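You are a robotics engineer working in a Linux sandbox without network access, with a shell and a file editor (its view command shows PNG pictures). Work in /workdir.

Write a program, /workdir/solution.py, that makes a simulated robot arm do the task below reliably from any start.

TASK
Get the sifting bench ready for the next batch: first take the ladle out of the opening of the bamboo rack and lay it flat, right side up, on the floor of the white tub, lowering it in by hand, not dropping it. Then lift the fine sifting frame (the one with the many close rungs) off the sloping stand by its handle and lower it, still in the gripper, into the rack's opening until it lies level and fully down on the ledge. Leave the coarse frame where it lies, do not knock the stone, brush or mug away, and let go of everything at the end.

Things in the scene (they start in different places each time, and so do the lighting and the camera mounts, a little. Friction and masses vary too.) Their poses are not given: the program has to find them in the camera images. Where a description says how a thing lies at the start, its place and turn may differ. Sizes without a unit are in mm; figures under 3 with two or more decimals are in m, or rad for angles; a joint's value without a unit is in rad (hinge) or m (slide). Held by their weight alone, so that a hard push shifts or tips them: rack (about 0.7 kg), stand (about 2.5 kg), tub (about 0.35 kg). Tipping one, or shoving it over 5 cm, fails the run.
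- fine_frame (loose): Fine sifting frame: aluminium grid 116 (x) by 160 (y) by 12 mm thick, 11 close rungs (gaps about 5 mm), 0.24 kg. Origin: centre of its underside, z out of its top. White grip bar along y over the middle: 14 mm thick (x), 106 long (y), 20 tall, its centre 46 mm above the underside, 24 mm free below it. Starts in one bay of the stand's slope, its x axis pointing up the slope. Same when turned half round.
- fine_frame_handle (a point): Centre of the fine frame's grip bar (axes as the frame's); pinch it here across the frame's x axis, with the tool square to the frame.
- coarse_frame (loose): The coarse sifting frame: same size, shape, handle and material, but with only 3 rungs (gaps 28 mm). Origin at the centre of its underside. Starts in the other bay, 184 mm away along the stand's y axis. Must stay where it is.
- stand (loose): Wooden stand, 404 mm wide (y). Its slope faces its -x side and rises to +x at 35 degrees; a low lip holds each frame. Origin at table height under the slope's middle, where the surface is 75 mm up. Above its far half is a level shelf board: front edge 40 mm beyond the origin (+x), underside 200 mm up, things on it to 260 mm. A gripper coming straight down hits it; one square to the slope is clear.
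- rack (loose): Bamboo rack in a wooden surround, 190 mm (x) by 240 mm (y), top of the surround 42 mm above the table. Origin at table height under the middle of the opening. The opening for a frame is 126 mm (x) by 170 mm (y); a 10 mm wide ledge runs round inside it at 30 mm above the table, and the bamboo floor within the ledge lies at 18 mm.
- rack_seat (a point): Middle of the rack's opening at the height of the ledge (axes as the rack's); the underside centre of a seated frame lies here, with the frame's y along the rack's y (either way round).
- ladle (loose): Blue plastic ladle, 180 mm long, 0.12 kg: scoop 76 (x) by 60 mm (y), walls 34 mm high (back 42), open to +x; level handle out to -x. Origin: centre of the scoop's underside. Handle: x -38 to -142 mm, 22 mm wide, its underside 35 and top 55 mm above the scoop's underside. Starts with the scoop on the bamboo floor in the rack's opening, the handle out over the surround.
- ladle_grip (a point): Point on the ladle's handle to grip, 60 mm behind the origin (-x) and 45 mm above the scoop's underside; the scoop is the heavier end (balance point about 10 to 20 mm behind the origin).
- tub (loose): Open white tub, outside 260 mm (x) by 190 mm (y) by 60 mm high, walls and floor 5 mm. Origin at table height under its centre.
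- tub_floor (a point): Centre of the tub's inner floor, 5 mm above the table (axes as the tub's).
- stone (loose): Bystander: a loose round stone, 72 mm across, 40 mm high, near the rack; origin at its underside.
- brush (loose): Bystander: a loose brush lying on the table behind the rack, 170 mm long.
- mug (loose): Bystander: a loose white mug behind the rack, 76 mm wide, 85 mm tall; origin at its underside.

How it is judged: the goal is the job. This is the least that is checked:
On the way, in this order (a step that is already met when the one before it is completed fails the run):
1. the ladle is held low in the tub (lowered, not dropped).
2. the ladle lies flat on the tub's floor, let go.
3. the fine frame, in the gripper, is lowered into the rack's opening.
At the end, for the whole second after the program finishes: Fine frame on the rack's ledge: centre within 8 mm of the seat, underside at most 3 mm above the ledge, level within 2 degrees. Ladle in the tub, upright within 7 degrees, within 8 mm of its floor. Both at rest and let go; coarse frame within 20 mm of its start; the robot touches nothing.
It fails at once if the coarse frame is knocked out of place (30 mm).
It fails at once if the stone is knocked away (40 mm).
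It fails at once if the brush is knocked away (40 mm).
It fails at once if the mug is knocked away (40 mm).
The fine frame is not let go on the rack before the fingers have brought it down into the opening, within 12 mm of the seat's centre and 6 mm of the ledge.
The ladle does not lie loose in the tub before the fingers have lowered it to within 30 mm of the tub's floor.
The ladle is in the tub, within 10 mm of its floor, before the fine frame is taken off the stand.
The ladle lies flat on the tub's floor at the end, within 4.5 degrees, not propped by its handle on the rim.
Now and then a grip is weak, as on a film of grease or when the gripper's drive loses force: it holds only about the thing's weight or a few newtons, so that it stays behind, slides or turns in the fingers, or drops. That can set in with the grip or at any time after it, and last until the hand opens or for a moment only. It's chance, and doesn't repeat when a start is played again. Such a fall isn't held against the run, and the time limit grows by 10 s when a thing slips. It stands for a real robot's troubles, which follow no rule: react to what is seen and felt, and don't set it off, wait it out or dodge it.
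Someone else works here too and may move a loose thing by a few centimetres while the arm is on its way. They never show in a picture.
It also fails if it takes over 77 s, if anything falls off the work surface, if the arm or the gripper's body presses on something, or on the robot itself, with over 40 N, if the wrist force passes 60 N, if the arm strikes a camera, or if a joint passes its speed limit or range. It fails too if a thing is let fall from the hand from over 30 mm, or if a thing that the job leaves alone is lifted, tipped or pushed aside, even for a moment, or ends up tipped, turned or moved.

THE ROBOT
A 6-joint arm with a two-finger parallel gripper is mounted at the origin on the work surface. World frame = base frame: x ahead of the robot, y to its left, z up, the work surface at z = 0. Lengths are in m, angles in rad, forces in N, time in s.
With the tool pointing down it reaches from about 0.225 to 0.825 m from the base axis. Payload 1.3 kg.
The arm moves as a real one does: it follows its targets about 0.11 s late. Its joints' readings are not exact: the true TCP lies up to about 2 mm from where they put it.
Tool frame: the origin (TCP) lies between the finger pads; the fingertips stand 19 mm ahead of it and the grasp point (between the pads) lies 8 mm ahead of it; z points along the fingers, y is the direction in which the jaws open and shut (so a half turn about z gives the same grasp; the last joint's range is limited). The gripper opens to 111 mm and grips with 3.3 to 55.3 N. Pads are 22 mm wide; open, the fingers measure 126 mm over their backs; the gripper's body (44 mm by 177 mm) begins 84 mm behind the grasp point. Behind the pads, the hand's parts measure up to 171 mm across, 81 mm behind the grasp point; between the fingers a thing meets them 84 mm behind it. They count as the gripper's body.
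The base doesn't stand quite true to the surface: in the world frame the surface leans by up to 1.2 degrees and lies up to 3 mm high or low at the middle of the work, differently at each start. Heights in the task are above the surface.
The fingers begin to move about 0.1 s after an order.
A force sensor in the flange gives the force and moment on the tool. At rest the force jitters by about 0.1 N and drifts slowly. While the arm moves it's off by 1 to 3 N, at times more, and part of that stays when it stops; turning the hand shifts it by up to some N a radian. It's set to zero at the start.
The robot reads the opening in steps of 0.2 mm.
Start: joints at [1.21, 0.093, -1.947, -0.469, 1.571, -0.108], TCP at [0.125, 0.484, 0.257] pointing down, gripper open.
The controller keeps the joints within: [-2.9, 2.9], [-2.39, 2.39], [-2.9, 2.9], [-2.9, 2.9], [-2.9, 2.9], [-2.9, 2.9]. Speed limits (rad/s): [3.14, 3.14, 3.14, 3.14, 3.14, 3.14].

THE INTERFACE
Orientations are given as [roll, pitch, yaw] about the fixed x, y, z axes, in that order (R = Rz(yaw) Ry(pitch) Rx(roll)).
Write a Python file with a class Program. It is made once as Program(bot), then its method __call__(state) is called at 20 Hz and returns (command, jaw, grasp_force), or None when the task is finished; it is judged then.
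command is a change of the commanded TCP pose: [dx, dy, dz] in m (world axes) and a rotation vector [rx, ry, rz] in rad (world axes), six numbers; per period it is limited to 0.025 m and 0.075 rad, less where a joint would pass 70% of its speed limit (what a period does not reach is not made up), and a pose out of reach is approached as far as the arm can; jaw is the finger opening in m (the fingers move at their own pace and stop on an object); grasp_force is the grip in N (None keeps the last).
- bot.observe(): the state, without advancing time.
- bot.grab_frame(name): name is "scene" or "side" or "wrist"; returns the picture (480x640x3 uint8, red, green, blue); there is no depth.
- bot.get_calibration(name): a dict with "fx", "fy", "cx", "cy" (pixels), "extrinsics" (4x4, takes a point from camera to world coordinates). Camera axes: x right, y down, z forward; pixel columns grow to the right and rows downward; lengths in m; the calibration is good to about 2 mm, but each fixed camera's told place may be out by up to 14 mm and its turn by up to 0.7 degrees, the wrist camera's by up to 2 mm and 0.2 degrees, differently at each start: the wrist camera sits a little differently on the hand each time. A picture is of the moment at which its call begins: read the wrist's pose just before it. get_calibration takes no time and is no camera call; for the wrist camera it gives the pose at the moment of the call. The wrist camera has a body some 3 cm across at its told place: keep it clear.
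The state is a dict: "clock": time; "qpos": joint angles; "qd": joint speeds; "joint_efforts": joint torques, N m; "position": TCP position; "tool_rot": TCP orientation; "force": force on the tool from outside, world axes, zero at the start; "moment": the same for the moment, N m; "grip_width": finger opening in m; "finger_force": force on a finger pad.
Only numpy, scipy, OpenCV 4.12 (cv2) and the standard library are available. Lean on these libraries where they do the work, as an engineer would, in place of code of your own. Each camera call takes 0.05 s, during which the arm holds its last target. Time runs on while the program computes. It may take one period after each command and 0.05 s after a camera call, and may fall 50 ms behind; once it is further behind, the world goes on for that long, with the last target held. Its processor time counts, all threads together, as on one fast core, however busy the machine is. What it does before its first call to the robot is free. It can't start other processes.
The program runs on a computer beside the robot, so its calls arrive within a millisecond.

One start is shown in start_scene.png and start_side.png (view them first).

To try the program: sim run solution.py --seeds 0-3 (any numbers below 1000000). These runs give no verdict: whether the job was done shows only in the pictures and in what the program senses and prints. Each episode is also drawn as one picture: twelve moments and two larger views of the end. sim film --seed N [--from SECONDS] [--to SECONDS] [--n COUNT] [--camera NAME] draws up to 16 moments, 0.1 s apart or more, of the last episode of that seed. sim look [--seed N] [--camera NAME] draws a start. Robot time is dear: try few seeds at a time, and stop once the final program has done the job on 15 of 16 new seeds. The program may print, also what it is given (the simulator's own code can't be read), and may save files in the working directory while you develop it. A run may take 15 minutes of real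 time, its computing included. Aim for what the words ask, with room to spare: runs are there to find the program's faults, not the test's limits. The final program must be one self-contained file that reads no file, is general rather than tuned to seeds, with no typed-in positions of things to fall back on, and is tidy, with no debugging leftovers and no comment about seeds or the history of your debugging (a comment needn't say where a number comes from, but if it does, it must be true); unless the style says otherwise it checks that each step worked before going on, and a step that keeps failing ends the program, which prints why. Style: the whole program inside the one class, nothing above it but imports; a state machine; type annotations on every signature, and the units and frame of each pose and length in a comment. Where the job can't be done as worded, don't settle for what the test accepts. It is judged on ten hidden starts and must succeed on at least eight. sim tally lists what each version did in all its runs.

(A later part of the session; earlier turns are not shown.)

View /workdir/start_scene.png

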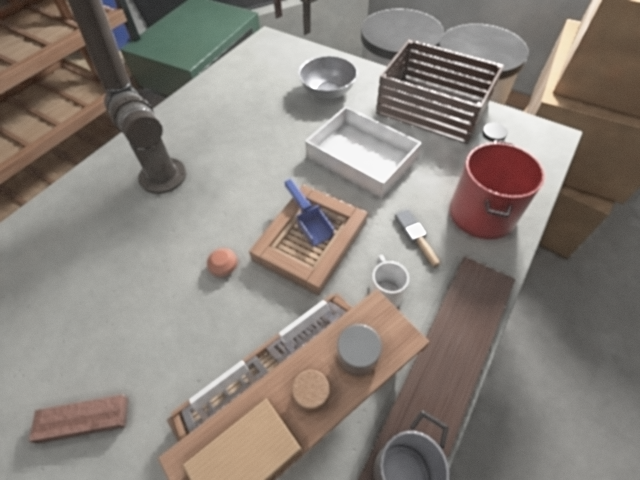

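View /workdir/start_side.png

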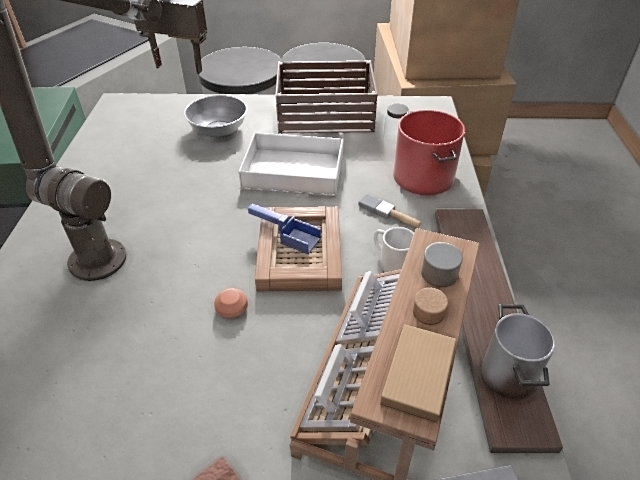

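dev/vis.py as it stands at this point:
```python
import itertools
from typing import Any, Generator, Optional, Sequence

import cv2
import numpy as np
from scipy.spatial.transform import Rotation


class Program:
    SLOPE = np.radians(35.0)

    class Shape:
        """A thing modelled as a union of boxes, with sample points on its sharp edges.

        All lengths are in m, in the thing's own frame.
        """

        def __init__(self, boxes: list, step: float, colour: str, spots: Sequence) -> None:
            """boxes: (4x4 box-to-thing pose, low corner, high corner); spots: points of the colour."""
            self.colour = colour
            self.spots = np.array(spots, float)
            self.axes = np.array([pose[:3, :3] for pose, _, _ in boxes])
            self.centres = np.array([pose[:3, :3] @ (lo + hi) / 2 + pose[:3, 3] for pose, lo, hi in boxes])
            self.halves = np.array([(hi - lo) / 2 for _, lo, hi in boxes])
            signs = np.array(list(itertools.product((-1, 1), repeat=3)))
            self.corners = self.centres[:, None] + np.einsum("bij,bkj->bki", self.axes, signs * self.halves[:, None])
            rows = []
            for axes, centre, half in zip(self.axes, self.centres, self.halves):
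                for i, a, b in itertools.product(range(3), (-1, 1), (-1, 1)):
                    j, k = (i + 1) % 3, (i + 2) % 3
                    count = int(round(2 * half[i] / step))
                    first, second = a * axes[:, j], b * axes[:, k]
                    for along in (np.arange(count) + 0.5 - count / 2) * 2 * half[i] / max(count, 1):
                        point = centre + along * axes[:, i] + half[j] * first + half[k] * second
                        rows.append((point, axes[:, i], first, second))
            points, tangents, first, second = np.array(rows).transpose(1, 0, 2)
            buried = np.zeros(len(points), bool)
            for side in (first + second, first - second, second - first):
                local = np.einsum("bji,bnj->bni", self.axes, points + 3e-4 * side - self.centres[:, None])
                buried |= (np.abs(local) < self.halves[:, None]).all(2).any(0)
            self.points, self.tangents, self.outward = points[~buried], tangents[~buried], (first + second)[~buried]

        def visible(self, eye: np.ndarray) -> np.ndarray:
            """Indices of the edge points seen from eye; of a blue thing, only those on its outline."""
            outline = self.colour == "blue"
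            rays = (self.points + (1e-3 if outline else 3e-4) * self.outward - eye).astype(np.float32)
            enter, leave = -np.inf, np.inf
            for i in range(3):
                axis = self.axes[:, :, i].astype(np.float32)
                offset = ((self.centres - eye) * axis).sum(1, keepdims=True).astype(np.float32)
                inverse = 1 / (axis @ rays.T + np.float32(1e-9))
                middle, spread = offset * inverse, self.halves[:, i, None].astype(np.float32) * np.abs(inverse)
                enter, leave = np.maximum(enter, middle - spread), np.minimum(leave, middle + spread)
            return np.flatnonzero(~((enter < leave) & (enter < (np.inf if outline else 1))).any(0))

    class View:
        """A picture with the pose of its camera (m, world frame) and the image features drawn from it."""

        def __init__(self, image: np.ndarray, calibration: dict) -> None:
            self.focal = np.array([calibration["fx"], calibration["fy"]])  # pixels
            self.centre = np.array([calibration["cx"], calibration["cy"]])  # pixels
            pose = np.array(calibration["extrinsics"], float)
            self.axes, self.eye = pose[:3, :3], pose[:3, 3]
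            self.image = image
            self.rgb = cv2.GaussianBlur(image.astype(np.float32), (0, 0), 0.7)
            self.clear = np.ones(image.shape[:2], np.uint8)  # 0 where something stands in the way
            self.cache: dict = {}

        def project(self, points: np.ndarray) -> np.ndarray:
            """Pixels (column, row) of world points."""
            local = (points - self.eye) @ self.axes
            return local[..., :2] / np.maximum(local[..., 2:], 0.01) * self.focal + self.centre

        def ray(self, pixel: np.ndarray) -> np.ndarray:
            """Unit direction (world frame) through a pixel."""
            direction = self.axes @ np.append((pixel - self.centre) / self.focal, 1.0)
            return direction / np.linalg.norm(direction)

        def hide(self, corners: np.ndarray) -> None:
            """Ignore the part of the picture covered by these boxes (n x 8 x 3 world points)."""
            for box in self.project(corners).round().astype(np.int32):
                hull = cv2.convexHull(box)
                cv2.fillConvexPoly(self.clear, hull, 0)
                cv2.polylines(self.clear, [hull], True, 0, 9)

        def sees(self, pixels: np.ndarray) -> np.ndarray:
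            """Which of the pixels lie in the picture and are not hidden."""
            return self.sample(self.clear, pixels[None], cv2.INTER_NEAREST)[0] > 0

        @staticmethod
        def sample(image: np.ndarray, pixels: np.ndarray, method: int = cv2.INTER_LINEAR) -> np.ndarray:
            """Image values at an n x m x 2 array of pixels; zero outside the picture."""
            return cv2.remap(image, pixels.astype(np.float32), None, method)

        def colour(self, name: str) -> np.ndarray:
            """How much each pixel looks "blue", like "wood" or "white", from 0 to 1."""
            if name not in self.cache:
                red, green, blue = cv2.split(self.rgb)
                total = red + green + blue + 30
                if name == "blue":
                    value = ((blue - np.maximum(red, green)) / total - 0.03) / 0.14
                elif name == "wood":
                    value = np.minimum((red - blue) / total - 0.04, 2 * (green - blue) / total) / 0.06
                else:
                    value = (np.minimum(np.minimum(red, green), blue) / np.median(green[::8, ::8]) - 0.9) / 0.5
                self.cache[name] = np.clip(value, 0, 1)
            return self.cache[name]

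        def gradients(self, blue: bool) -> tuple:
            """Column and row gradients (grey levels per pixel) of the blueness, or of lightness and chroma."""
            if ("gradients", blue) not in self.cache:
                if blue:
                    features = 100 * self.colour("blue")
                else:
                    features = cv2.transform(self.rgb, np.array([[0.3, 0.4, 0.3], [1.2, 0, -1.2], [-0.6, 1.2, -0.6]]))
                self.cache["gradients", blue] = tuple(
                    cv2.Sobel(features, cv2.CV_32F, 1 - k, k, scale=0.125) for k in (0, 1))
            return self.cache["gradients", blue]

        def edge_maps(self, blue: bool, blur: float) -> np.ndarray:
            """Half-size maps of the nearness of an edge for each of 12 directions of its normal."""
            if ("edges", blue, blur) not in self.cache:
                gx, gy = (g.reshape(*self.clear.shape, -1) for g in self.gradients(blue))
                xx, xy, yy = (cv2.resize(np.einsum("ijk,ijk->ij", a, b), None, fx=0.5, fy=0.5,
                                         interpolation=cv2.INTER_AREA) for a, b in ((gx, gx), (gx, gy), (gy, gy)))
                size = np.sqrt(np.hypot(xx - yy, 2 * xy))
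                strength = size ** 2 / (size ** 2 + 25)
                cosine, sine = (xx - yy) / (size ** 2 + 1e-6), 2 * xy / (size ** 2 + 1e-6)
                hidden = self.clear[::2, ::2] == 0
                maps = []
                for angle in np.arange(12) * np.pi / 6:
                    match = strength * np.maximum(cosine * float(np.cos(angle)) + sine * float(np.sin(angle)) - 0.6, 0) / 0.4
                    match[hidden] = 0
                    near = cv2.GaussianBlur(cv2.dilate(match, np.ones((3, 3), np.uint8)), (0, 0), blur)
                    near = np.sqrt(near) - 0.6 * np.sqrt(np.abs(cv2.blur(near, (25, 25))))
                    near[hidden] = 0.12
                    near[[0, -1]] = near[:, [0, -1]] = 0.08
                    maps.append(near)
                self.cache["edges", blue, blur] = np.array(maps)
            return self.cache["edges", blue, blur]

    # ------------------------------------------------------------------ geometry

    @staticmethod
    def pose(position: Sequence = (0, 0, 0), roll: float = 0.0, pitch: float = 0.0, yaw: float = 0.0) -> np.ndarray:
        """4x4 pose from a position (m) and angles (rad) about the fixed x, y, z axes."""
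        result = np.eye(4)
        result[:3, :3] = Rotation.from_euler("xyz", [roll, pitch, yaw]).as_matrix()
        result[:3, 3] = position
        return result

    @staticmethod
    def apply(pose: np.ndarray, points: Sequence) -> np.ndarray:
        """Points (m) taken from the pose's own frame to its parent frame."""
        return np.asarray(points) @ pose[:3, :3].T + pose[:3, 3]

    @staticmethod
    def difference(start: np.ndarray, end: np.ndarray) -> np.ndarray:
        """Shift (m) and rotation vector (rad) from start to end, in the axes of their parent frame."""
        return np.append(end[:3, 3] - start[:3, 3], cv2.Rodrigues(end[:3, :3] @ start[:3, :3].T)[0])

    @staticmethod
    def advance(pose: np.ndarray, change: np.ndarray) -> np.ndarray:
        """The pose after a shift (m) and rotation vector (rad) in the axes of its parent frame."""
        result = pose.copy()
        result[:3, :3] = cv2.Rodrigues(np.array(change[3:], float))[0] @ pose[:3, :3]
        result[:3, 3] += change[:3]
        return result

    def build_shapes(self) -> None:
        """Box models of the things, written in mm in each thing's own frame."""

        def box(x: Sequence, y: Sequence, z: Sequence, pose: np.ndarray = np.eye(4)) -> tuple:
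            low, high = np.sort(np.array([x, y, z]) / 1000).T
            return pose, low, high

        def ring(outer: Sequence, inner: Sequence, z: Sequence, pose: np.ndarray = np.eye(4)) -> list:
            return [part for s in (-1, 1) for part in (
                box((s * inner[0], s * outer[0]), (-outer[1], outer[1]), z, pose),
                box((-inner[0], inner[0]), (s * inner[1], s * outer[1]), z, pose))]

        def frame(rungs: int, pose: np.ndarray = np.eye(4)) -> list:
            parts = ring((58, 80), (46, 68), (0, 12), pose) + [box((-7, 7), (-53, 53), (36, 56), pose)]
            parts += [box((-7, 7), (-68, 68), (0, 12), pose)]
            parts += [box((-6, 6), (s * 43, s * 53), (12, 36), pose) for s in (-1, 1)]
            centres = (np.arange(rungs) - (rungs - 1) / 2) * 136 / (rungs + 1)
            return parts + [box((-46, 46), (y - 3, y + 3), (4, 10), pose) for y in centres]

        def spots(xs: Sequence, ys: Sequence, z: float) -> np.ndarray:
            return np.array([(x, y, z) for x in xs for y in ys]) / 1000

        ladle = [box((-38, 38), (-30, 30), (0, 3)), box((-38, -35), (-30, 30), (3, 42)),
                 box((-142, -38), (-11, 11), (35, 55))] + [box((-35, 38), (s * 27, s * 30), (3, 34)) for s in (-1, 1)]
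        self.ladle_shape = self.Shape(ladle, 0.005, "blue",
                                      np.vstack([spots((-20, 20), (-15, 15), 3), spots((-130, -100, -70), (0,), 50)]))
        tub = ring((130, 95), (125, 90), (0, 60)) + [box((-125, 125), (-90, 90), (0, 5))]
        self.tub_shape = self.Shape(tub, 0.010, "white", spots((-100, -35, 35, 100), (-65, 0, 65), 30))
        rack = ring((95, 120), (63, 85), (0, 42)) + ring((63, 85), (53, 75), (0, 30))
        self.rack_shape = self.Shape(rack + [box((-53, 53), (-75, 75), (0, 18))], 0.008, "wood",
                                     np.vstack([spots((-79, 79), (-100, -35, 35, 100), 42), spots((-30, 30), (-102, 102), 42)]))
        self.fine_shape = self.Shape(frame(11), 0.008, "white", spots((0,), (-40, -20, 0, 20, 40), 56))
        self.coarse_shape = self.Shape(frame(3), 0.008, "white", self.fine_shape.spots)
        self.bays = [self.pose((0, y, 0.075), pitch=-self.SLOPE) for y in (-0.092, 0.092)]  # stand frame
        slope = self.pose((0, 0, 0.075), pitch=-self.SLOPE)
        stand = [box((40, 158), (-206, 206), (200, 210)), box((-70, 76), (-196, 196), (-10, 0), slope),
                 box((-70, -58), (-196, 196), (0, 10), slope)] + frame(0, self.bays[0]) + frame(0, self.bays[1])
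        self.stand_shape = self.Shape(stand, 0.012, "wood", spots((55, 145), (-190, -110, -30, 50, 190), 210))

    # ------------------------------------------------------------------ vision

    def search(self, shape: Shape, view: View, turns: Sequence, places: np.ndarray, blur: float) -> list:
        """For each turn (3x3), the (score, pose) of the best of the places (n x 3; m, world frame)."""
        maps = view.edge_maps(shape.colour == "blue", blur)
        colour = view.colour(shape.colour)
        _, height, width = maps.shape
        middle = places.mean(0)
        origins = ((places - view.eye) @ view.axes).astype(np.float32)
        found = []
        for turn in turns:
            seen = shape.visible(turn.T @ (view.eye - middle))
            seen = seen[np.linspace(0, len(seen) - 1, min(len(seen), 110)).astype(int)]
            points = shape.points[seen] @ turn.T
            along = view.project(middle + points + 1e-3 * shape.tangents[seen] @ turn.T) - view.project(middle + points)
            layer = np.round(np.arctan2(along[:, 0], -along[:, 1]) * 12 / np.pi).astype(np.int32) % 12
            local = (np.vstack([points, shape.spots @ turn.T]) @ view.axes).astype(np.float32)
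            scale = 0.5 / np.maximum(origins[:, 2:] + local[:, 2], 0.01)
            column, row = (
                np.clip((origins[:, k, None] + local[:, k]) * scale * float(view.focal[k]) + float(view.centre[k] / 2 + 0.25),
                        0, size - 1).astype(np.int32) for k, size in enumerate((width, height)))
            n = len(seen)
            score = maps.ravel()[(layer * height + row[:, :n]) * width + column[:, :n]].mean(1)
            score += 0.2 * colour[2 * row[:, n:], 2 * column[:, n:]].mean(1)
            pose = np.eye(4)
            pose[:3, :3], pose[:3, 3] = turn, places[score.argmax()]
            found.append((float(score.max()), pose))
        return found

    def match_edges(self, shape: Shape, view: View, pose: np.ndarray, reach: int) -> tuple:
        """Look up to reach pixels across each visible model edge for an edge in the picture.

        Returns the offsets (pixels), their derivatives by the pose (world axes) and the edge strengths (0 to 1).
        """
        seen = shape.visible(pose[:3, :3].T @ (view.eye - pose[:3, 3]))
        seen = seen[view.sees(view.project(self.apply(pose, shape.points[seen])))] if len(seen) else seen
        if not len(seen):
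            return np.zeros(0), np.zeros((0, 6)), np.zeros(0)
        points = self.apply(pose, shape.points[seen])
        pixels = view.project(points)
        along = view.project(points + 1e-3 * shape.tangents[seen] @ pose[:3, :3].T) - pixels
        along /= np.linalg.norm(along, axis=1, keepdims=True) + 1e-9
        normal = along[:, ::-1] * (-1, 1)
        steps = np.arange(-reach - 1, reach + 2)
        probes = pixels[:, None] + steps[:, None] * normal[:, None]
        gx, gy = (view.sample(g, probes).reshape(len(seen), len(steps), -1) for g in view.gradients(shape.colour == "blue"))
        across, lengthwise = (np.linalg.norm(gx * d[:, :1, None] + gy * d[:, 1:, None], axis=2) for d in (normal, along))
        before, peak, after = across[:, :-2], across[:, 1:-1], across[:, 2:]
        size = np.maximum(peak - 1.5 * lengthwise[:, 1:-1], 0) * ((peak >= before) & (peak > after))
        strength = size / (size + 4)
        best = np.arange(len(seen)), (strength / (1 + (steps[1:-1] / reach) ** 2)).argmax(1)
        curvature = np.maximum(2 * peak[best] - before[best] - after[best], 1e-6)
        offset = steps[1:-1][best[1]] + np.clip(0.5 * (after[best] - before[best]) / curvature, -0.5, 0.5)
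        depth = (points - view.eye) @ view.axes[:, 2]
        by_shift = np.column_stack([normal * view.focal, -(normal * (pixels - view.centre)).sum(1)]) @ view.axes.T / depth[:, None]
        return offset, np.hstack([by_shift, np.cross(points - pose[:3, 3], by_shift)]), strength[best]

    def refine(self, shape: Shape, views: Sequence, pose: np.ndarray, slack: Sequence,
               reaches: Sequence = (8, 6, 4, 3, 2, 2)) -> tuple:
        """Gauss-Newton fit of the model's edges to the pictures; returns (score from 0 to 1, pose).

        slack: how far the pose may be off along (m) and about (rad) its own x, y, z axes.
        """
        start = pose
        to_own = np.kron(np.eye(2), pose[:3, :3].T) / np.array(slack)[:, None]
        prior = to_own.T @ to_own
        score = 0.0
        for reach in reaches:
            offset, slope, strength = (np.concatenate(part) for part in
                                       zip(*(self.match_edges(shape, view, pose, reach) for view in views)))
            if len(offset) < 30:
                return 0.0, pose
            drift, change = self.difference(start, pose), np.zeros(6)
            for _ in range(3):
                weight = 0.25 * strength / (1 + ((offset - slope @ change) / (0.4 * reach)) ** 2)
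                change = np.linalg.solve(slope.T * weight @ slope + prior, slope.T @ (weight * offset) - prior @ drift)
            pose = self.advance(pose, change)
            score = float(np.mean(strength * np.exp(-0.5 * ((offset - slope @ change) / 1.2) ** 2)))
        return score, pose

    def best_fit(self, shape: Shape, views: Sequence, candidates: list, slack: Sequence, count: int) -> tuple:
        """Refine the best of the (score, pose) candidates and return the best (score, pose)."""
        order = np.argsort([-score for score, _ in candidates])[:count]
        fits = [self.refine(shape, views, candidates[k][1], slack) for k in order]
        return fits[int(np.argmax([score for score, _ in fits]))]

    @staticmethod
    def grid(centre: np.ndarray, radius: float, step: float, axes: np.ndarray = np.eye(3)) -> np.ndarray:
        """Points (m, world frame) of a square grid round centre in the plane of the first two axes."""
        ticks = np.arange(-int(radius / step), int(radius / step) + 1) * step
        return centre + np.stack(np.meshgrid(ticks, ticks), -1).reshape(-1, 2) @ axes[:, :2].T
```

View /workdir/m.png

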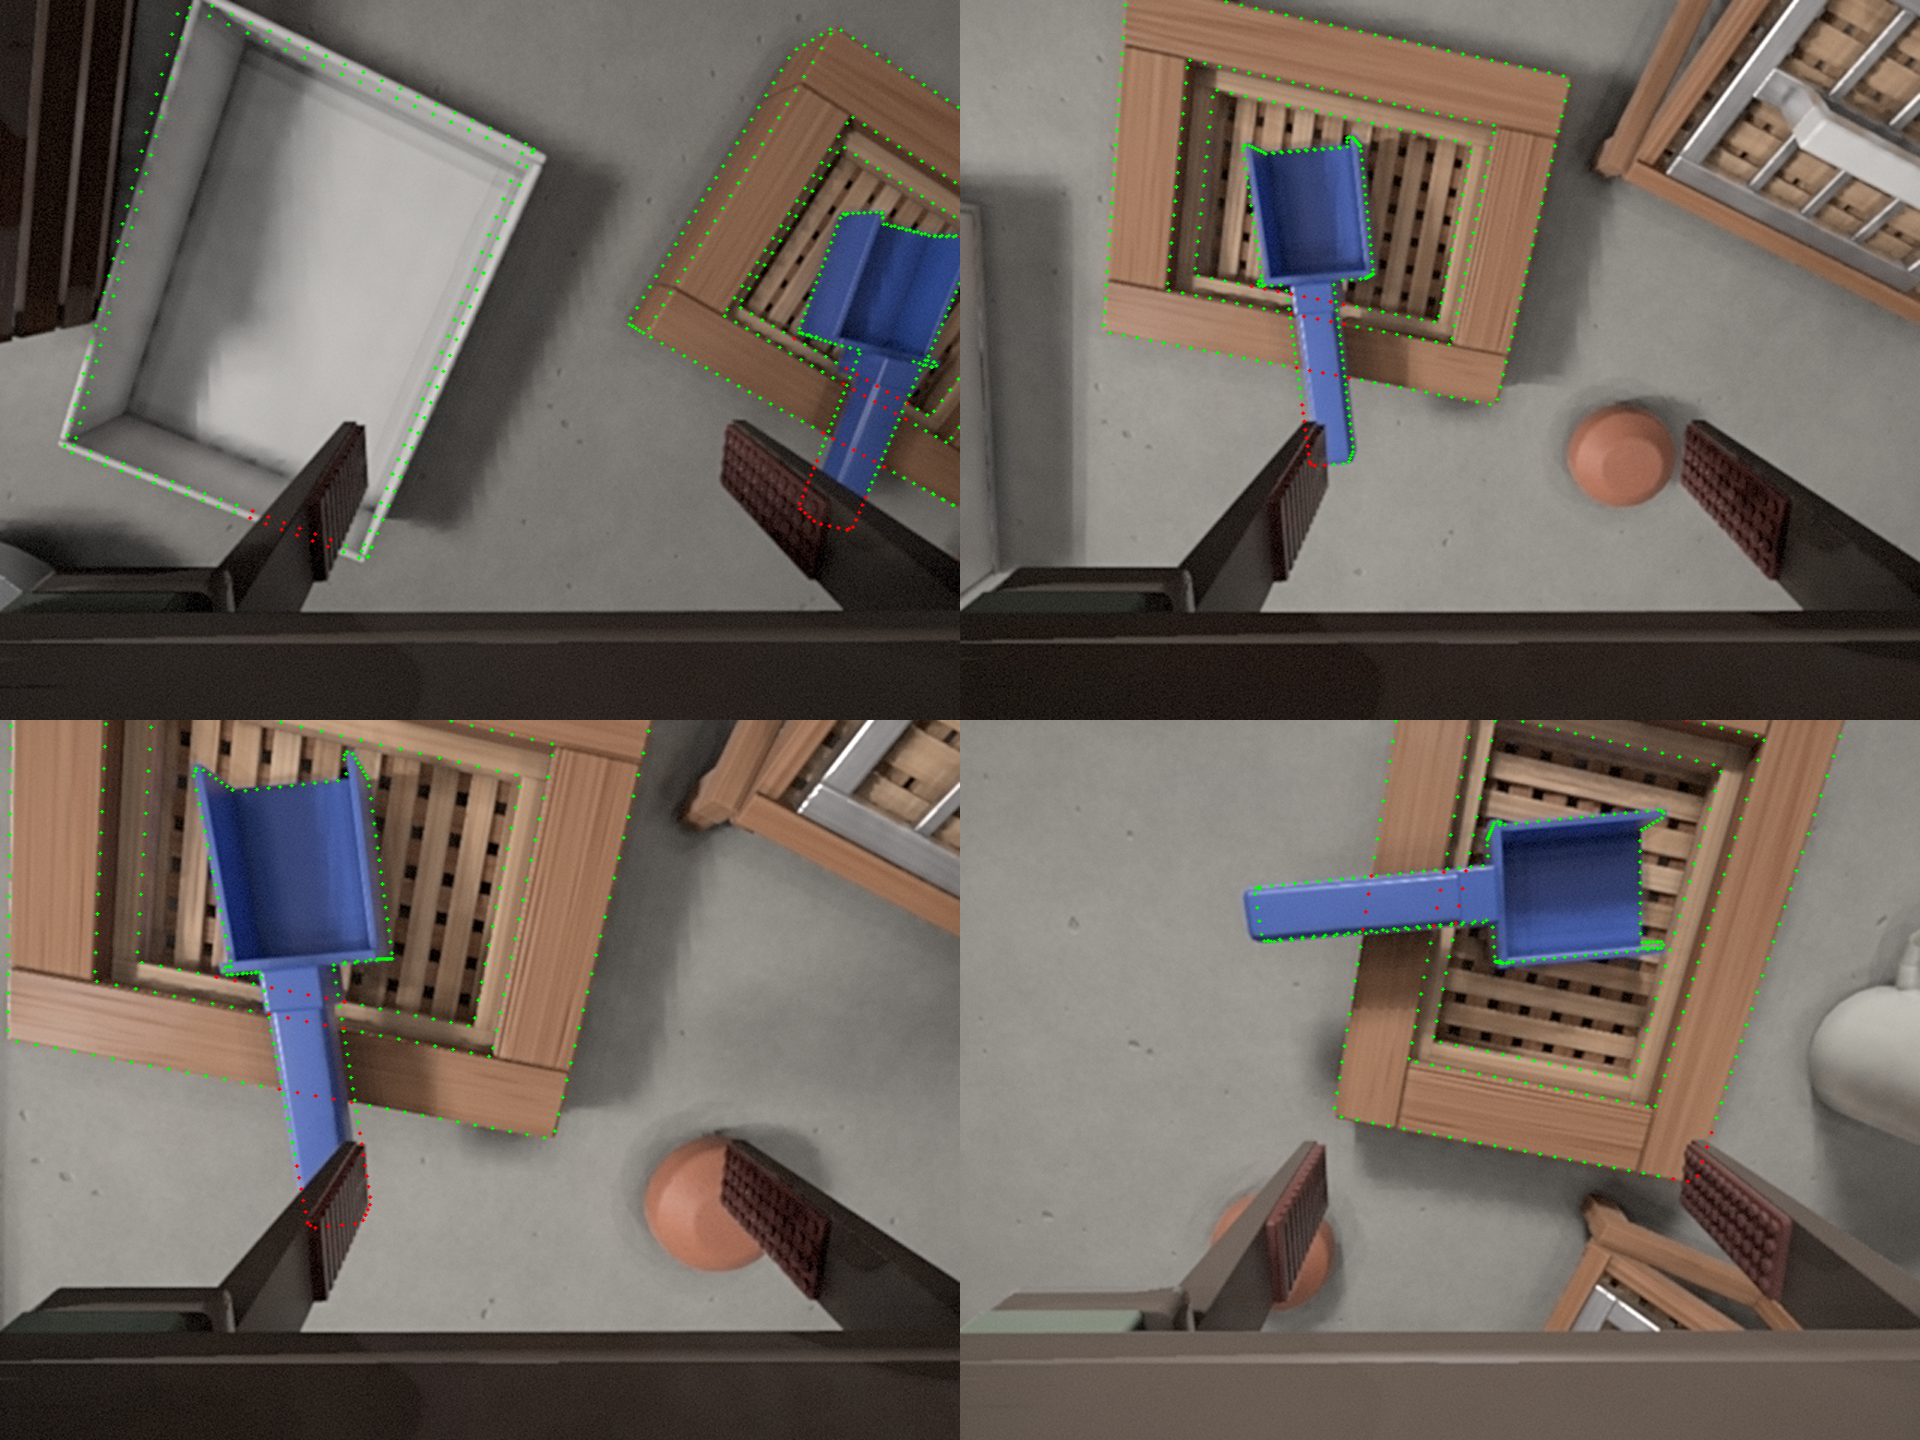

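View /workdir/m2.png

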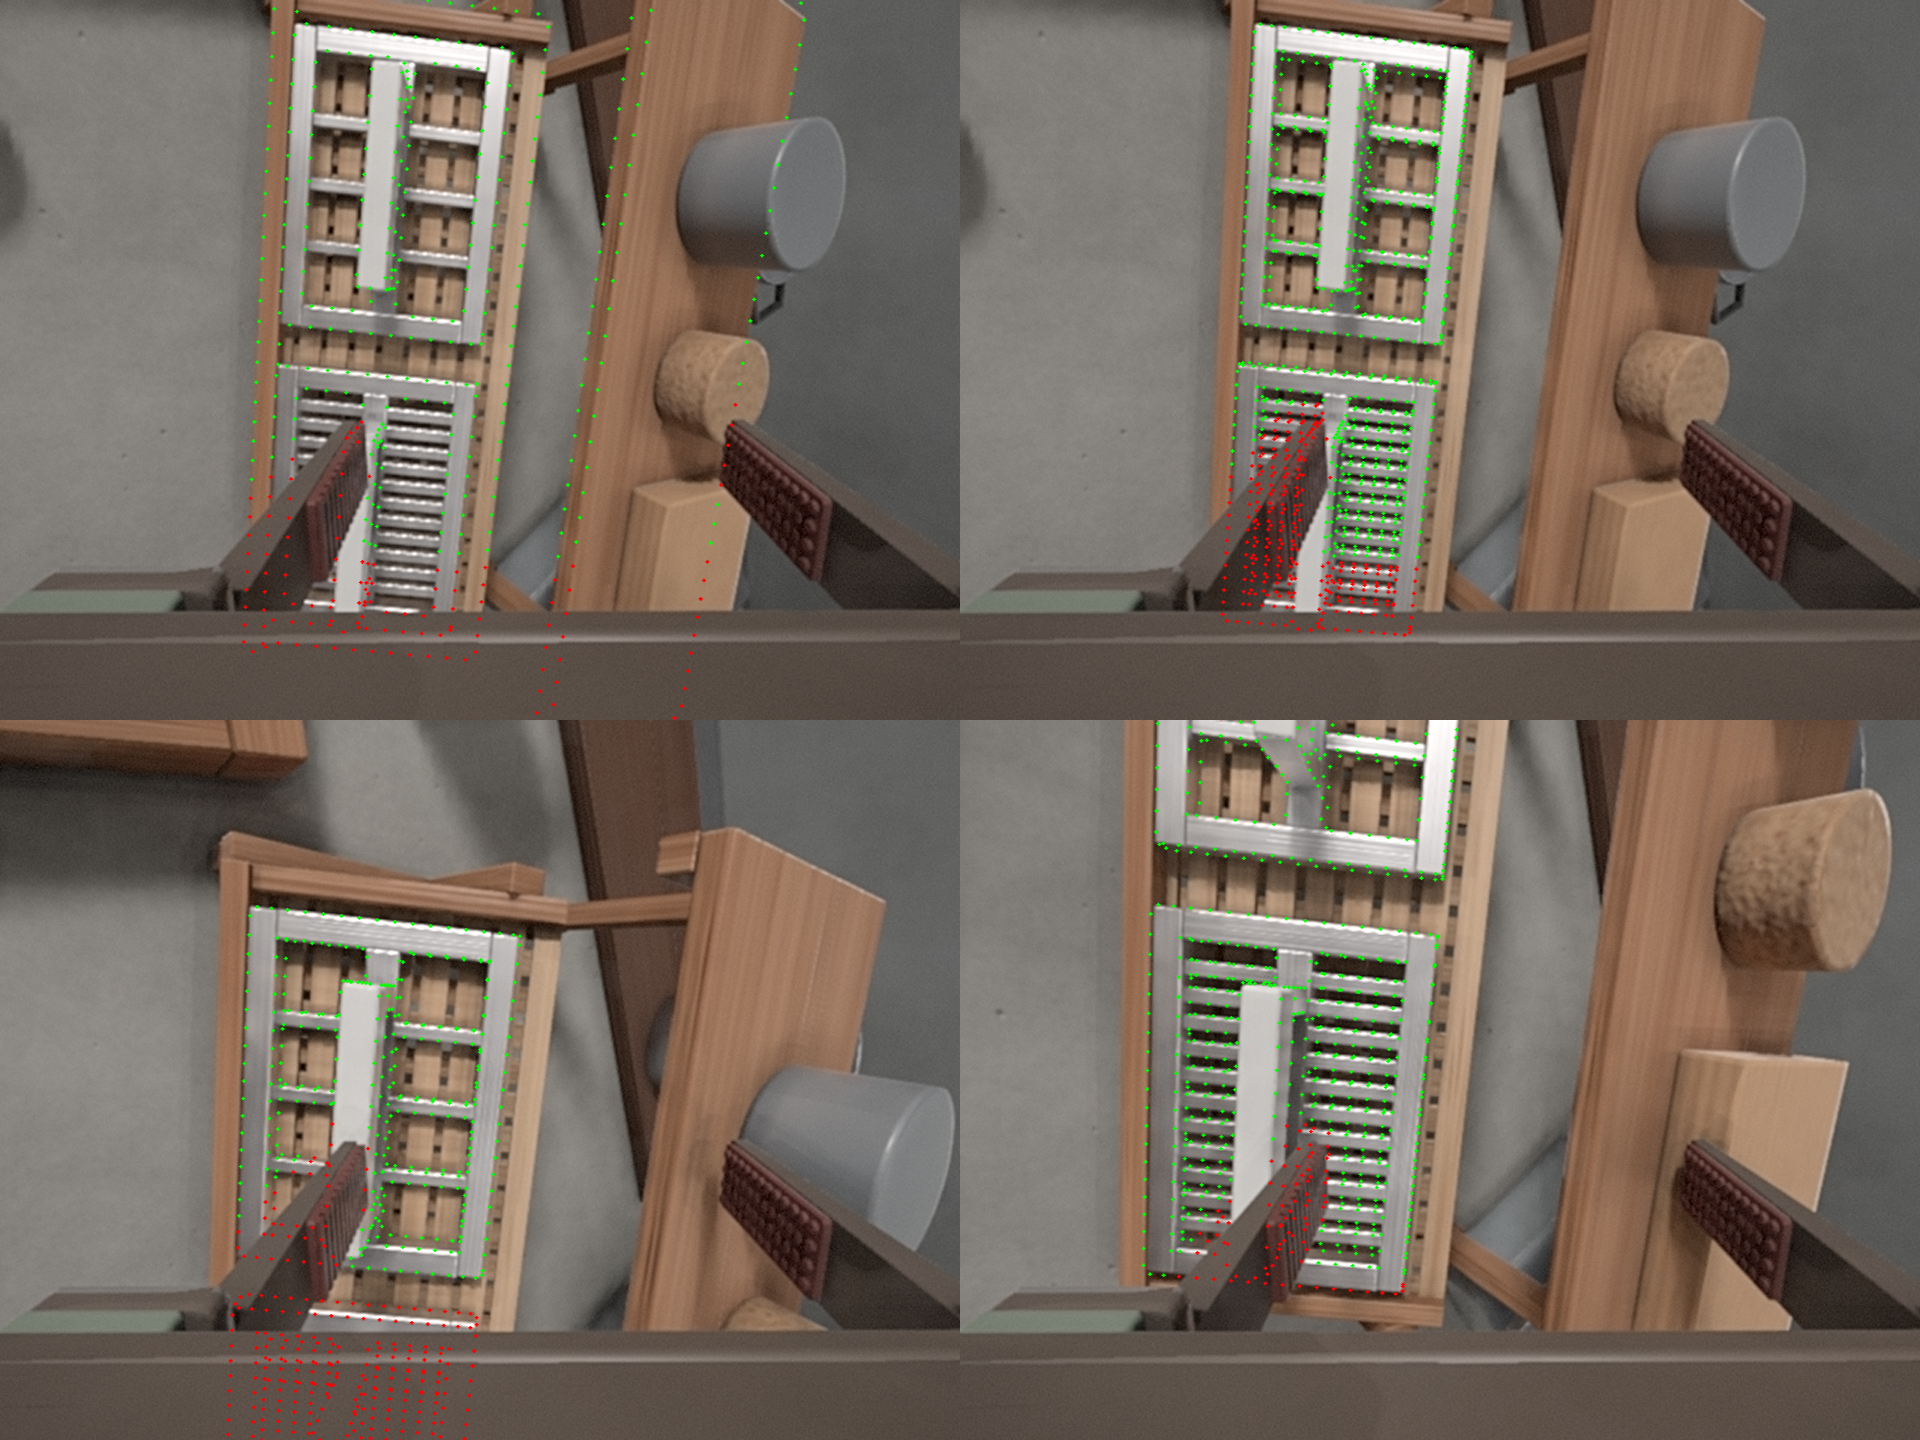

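```bash
cd /workdir; python3 - <<'E'
s=open('dev/vis.py').read()
s=s.replace('''def __init__(self, boxes: list, step: float, colour: str, spots: Sequence) -> None:''','''def __init__(self, boxes: list, step: float, colour: str, spots: Sequence, bright_top: bool = False) -> None:''')
s=s.replace('''            self.points, self.tangents, self.outward = points[~buried], tangents[~buried], (first + second)[~buried]
''','''            self.points, self.tangents, self.outward = points[~buried], tangents[~buried], (first + second)[~buried]
            # Direction across each edge in which the first image feature rises; zero where that isn't known.
            self.rising = np.zeros_like(self.outward)
            if colour == "blue":
                self.rising = -self.outward
            elif bright_top:
                self.rising = -self.outward * (1, 1, 0) * (self.outward[:, 2:] > 0.5)
''')
s=s.replace('''                if blue:
                    features = 100 * self.colour("blue")
                else:
                    features = cv2.transform(self.rgb, np.array([[0.3, 0.4, 0.3], [1.2, 0, -1.2], [-0.6, 1.2, -0.6]]))
                self.cache["gradients", blue] = tuple(
                    cv2.Sobel(features, cv2.CV_32F, 1 - k, k, scale=0.125) for k in (0, 1))
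''','''                mix = [[-0.5, -0.5, 1.0]] if blue else [[0.3, 0.4, 0.3], [1.2, 0, -1.2], [-0.6, 1.2, -0.6]]
                features = cv2.transform(self.rgb, np.array(mix))
                gradients = [cv2.Sobel(features, cv2.CV_32F, 1 - k, k, scale=0.125) for k in (0, 1)]
                if blue:
                    near_blue = cv2.dilate(self.colour("blue"), np.ones((7, 7), np.uint8))
                    gradients = [gradient * near_blue for gradient in gradients]
                self.cache["gradients", blue] = tuple(gradients)
''')
s=s.replace('''        strength = size / (size + 4)
''','''        rising = view.project(points + 1e-3 * shape.rising[seen] @ pose[:3, :3].T) - pixels
        size *= (gx[:, 1:-1, 0] * normal[:, :1] + gy[:, 1:-1, 0] * normal[:, 1:]) * (rising * normal).sum(1, keepdims=True) >= 0
        strength = size / (size + 4)
''')
s=s.replace("(-65, 0, 65), 30))","(-65, 0, 65), 30), True)")
s=s.replace("(1e-3 if outline else 3e-4)","3e-4")
open('dev/vis.py','w').write(s)
E
cat >> dev/t1.py <<'E'
for k in W: W[k].clear[:]=1; W[k].clear[372:]=0
W={s[0]:V(s) for s in shots if s[1]=='wrist'}
ims=[]
for tag in ('tub','rack','rack2','rack3'):
    v=W[tag]
    sc,T=P.refine(P.ladle_shape,[v],P.pose((.543,.095,.02),yaw=.075),(.03,.03,.003,.015,.015,.3),(12,8,6,4,3,3,2,2)); print(sc,fmt(T))
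    im=canvas(v,4); draw(P,im,v,P.ladle_shape,T,k=4)
    c=v.project(P.apply(T,[-.04,0,.03]))*4; x=int(np.clip(c[0]-480,0,2560-960));y=int(np.clip(c[1]-480,0,1920-960)); ims.append(im[y:y+960,x:x+960])
mont(ims,2)
E
OMP_NUM_THREADS=1 python3 dev/t1.py | grep -v '^  '
```

View /workdir/m.png

```text
tub tub 0.53 0.62 [429.3 420.    7.1] [-0.   0.6 -6.9] | 0.62 [429.3 419.9   7.2] [-0.1  0.7 -6.8] 0.041 0.014
tub ladle 0.56 0.5 [541.8  90.2  19.1] [-0.2 -0.4  4.4] | 0.51 [541.9  89.9  19.3] [-1.2 -0.8  4.8] 0.037 0.009
tub rack 0.47 0.58 [543.1  82.6   0.8] [ -0.   -0.3 -11.1] | 0.58 [543.3  82.3   0.6] [ -0.2  -0.7 -11. ] 0.041 0.013
rack ladle 0.58 0.36 [541.3  95.4  16.6] [ 0.  -0.   3.8] | 0.49 [541.6  99.   13. ] [ 6.1 -2.   3.3] 0.037 0.01
rack rack 0.64 0.63 [542.5  86.5   1.5] [  0.2   0.4 -11.1] | 0.63 [542.4  86.5   1.5] [  0.3   0.9 -11. ] 0.041 0.015
rack2 ladle 0.48 0.38 [542.2  93.3  20.4] [ 0.3 -0.1  5.8] | 0.44 [544.1 100.9  10.7] [ 7.1 -3.   3.3] 0.037 0.01
rack2 rack 0.52 0.6 [543.4  86.3   2.3] [  0.8   0.1 -11.1] | 0.6 [543.4  86.3   2.2] [  1.    0.1 -11.1] 0.042 0.013
rack3 ladle 0.56 0.41 [545.6  93.6  19.4] [ 0.3 -0.2  4.2] | 0.47 [545.5  95.   18.9] [ 2.5 -3.2  4. ] 0.038 0.01
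rack3 rack 0.54 0.67 [546.4  86.5   2. ] [  0.4   0.1 -11.1] | 0.67 [546.3  86.6   2.2] [  0.6   0.3 -11.1] 0.04 0.014
stand 0.567412433091805 [ 542.8 -280.4    3.3] [  0.1   0.2 -24.6] 0.04604291299999996
stand2 0.5055696110294855 [ 542.8 -280.6    3.5] [  0.4   0.3 -24.2] 0.04634985399999991
stand3 0.5502805031356638 [ 543.2 -280.5    3.2] [  0.3   0.5 -24.3] 0.050942178999999976
0.49737070163535035 [541.7  90.7  19.9] [-0.2 -0.4  4.3]
0.34418440682691437 [541.3  95.   18.2] [0.  0.  3.8]
0.37738790245232195 [542.2  93.2  20.6] [ 0.3 -0.1  5.8]
0.40410856440527 [545.5  93.5  19.6] [ 0.3 -0.1  4.2]
```

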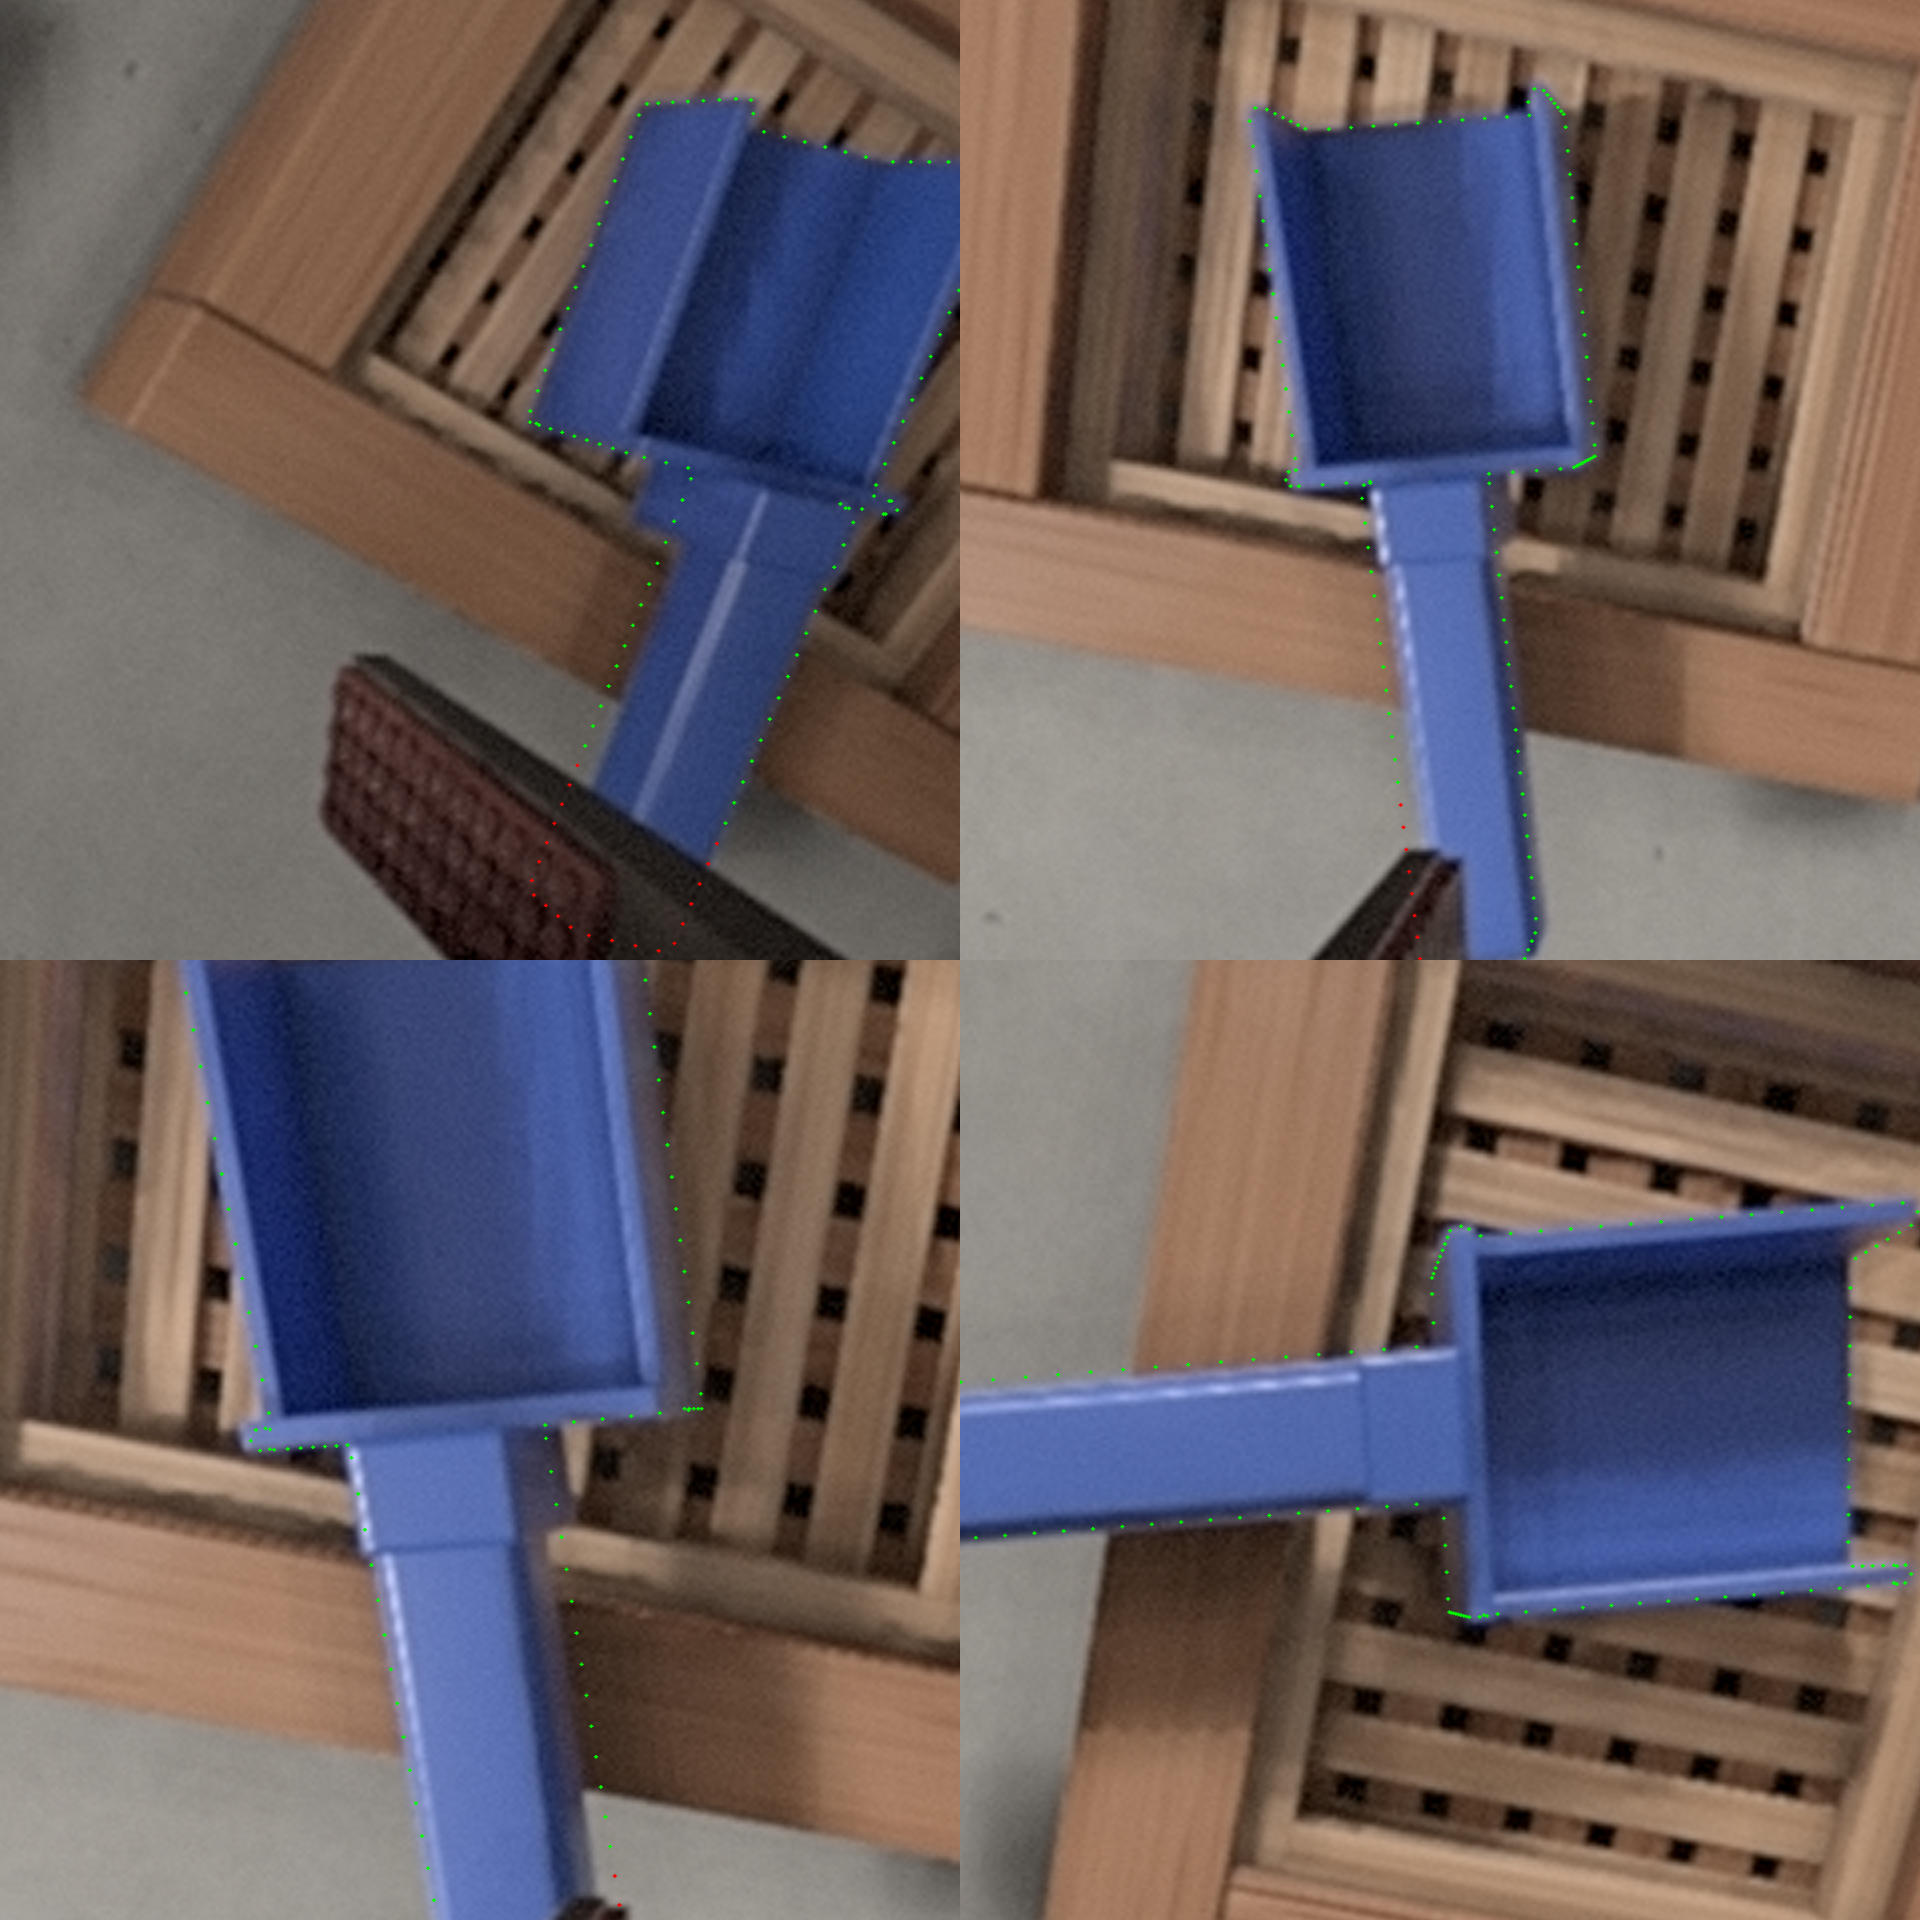

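```bash
cd /workdir; python3 - <<'E'
s=open('dev/vis.py').read()
s=s.replace('''box((-142, -38), (-11, 11), (35, 55))]''','''box((-54, -38), (-10.5, 10.5), (26, 54.5)), box((-141.5, -54), (-10, 10), (36, 54))]''')
s=s.replace('''            outline = self.colour == "blue"
''','''            outline = self.colour == "blue" and self.OUT
''').replace('''        def __init__(self, boxes''','''        OUT=False
        def __init__(self, boxes''').replace('''            if colour == "blue":
                self.rising''','''            if colour == "blue" and self.OUT:
                self.rising''').replace("[[-0.5, -0.5, 1.0]] if blue","self.MIX if blue").replace("        def __init__(self, image","        MIX=[[-0.5, -0.5, 1.0]]\n        def __init__(self, image")
open('dev/vis.py','w').write(s)
s=open('dev/t1.py').read().split("ims=[]")[0]
s+='''
for out,mix in ((True,[[-.5,-.5,1]]),(False,[[-.5,-.5,1]]),(False,[[-.5,-.5,1],[0,0,.5]]),(False,[[-.5,-.5,1],[0,0,1]])):
    P.Shape.OUT=out;P.View.MIX=mix;P.build_shapes();print(out,mix)
    W={s[0]:V(s) for s in shots if s[1]=='wrist'}
    for tag in ('tub','rack','rack2','rack3'):
        v=W[tag];sh=P.ladle_shape
        cand=P.search(sh,v,yaws(range(0,360,8)),P.grid(np.array([.52,.08,.018]),.08,.006),1.5)
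        sc,T=P.best_fit(sh,[v],cand,flat,4)
        s2,T2=P.refine(sh,[v],T,free);s2,T2=P.refine(sh,[v],T2,free)
        print(tag,np.sort([c[0] for c in cand])[::-1][:6].round(2),round(sc,2),fmt(T),'|',round(s2,2),fmt(T2))
'''
open('dev/t2.py','w').write(s)
E
OMP_NUM_THREADS=1 python3 dev/t2.py
```

```text
True [[-0.5, -0.5, 1]]
tub [0.58 0.51 0.37 0.36 0.35 0.35] 0.59 [541.8  89.9  18.9] [ 0.1 -0.1  5.2] | 0.59 [541.8  90.6  19.5] [ 1.3 -0.5  5. ]
rack [0.6  0.52 0.36 0.31 0.31 0.31] 0.39 [541.3  94.7  17.8] [ 0.1 -0.1  4.4] | 0.54 [541.6  98.6  13.8] [ 5.3 -1.3  3.8]
rack2 [0.48 0.38 0.36 0.29 0.29 0.28] 0.38 [542.1  93.4  20.6] [ 0.  -0.2  5.2] | 0.42 [544.7 101.4   7.1] [ 4.6 -3.9  2.9]
rack3 [0.57 0.48 0.35 0.33 0.31 0.29] 0.5 [545.2  93.2  20.8] [-0.   0.1  4.6] | 0.51 [545.1  93.2  21.1] [-0.   0.3  4.6]
False [[-0.5, -0.5, 1]]
tub [0.49 0.44 0.36 0.34 0.34 0.33] 0.38 [541.7  90.1  19.1] [ 0.  -0.1  5. ] | 0.37 [541.7  90.3  19.5] [ 0.2 -0.3  5. ]
rack [0.58 0.52 0.38 0.34 0.32 0.32] 0.3 [541.4  93.8  19.6] [ 0.2 -0.   5.3] | 0.39 [540.8  98.1  18.6] [7.  0.6 3.9]
rack2 [0.46 0.42 0.32 0.27 0.27 0.26] 0.32 [541.9  93.   21.4] [0.2 0.  5.1] | 0.33 [541.1  98.   26.2] [9.1 0.6 4.5]
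rack3 [0.55 0.49 0.35 0.3  0.28 0.28] 0.4 [545.2  93.3  20.8] [0.3 0.1 4.6] | 0.41 [545.   93.8  21.3] [1.3 0.8 4.6]
False [[-0.5, -0.5, 1], [0, 0, 0.5]]
Traceback (most recent call last):
  File "/workdir/dev/t2.py", line 22, in <module>
    cand=P.search(sh,v,yaws(range(0,360,8)),P.grid(np.array([.52,.08,.018]),.08,.006),1.5)
  File "/workdir/dev/vis.py", line 222, in search
    maps = view.edge_maps(shape.colour == "blue", blur)
  File "/workdir/dev/vis.py", line 132, in edge_maps
    gx, gy = (g.reshape(*self.clear.shape, -1) for g in self.gradients(blue))
                                                        ~~~~~~~~~~~~~~^^^^^^
  File "/workdir/dev/vis.py", line 125, in gradients
    gradients = [gradient * near_blue for gradient in gradients]
                 ~~~~~~~~~^~~~~~~~~~~
ValueError: operands could not be broadcast together with shapes (480,640,2) (480,640)
```

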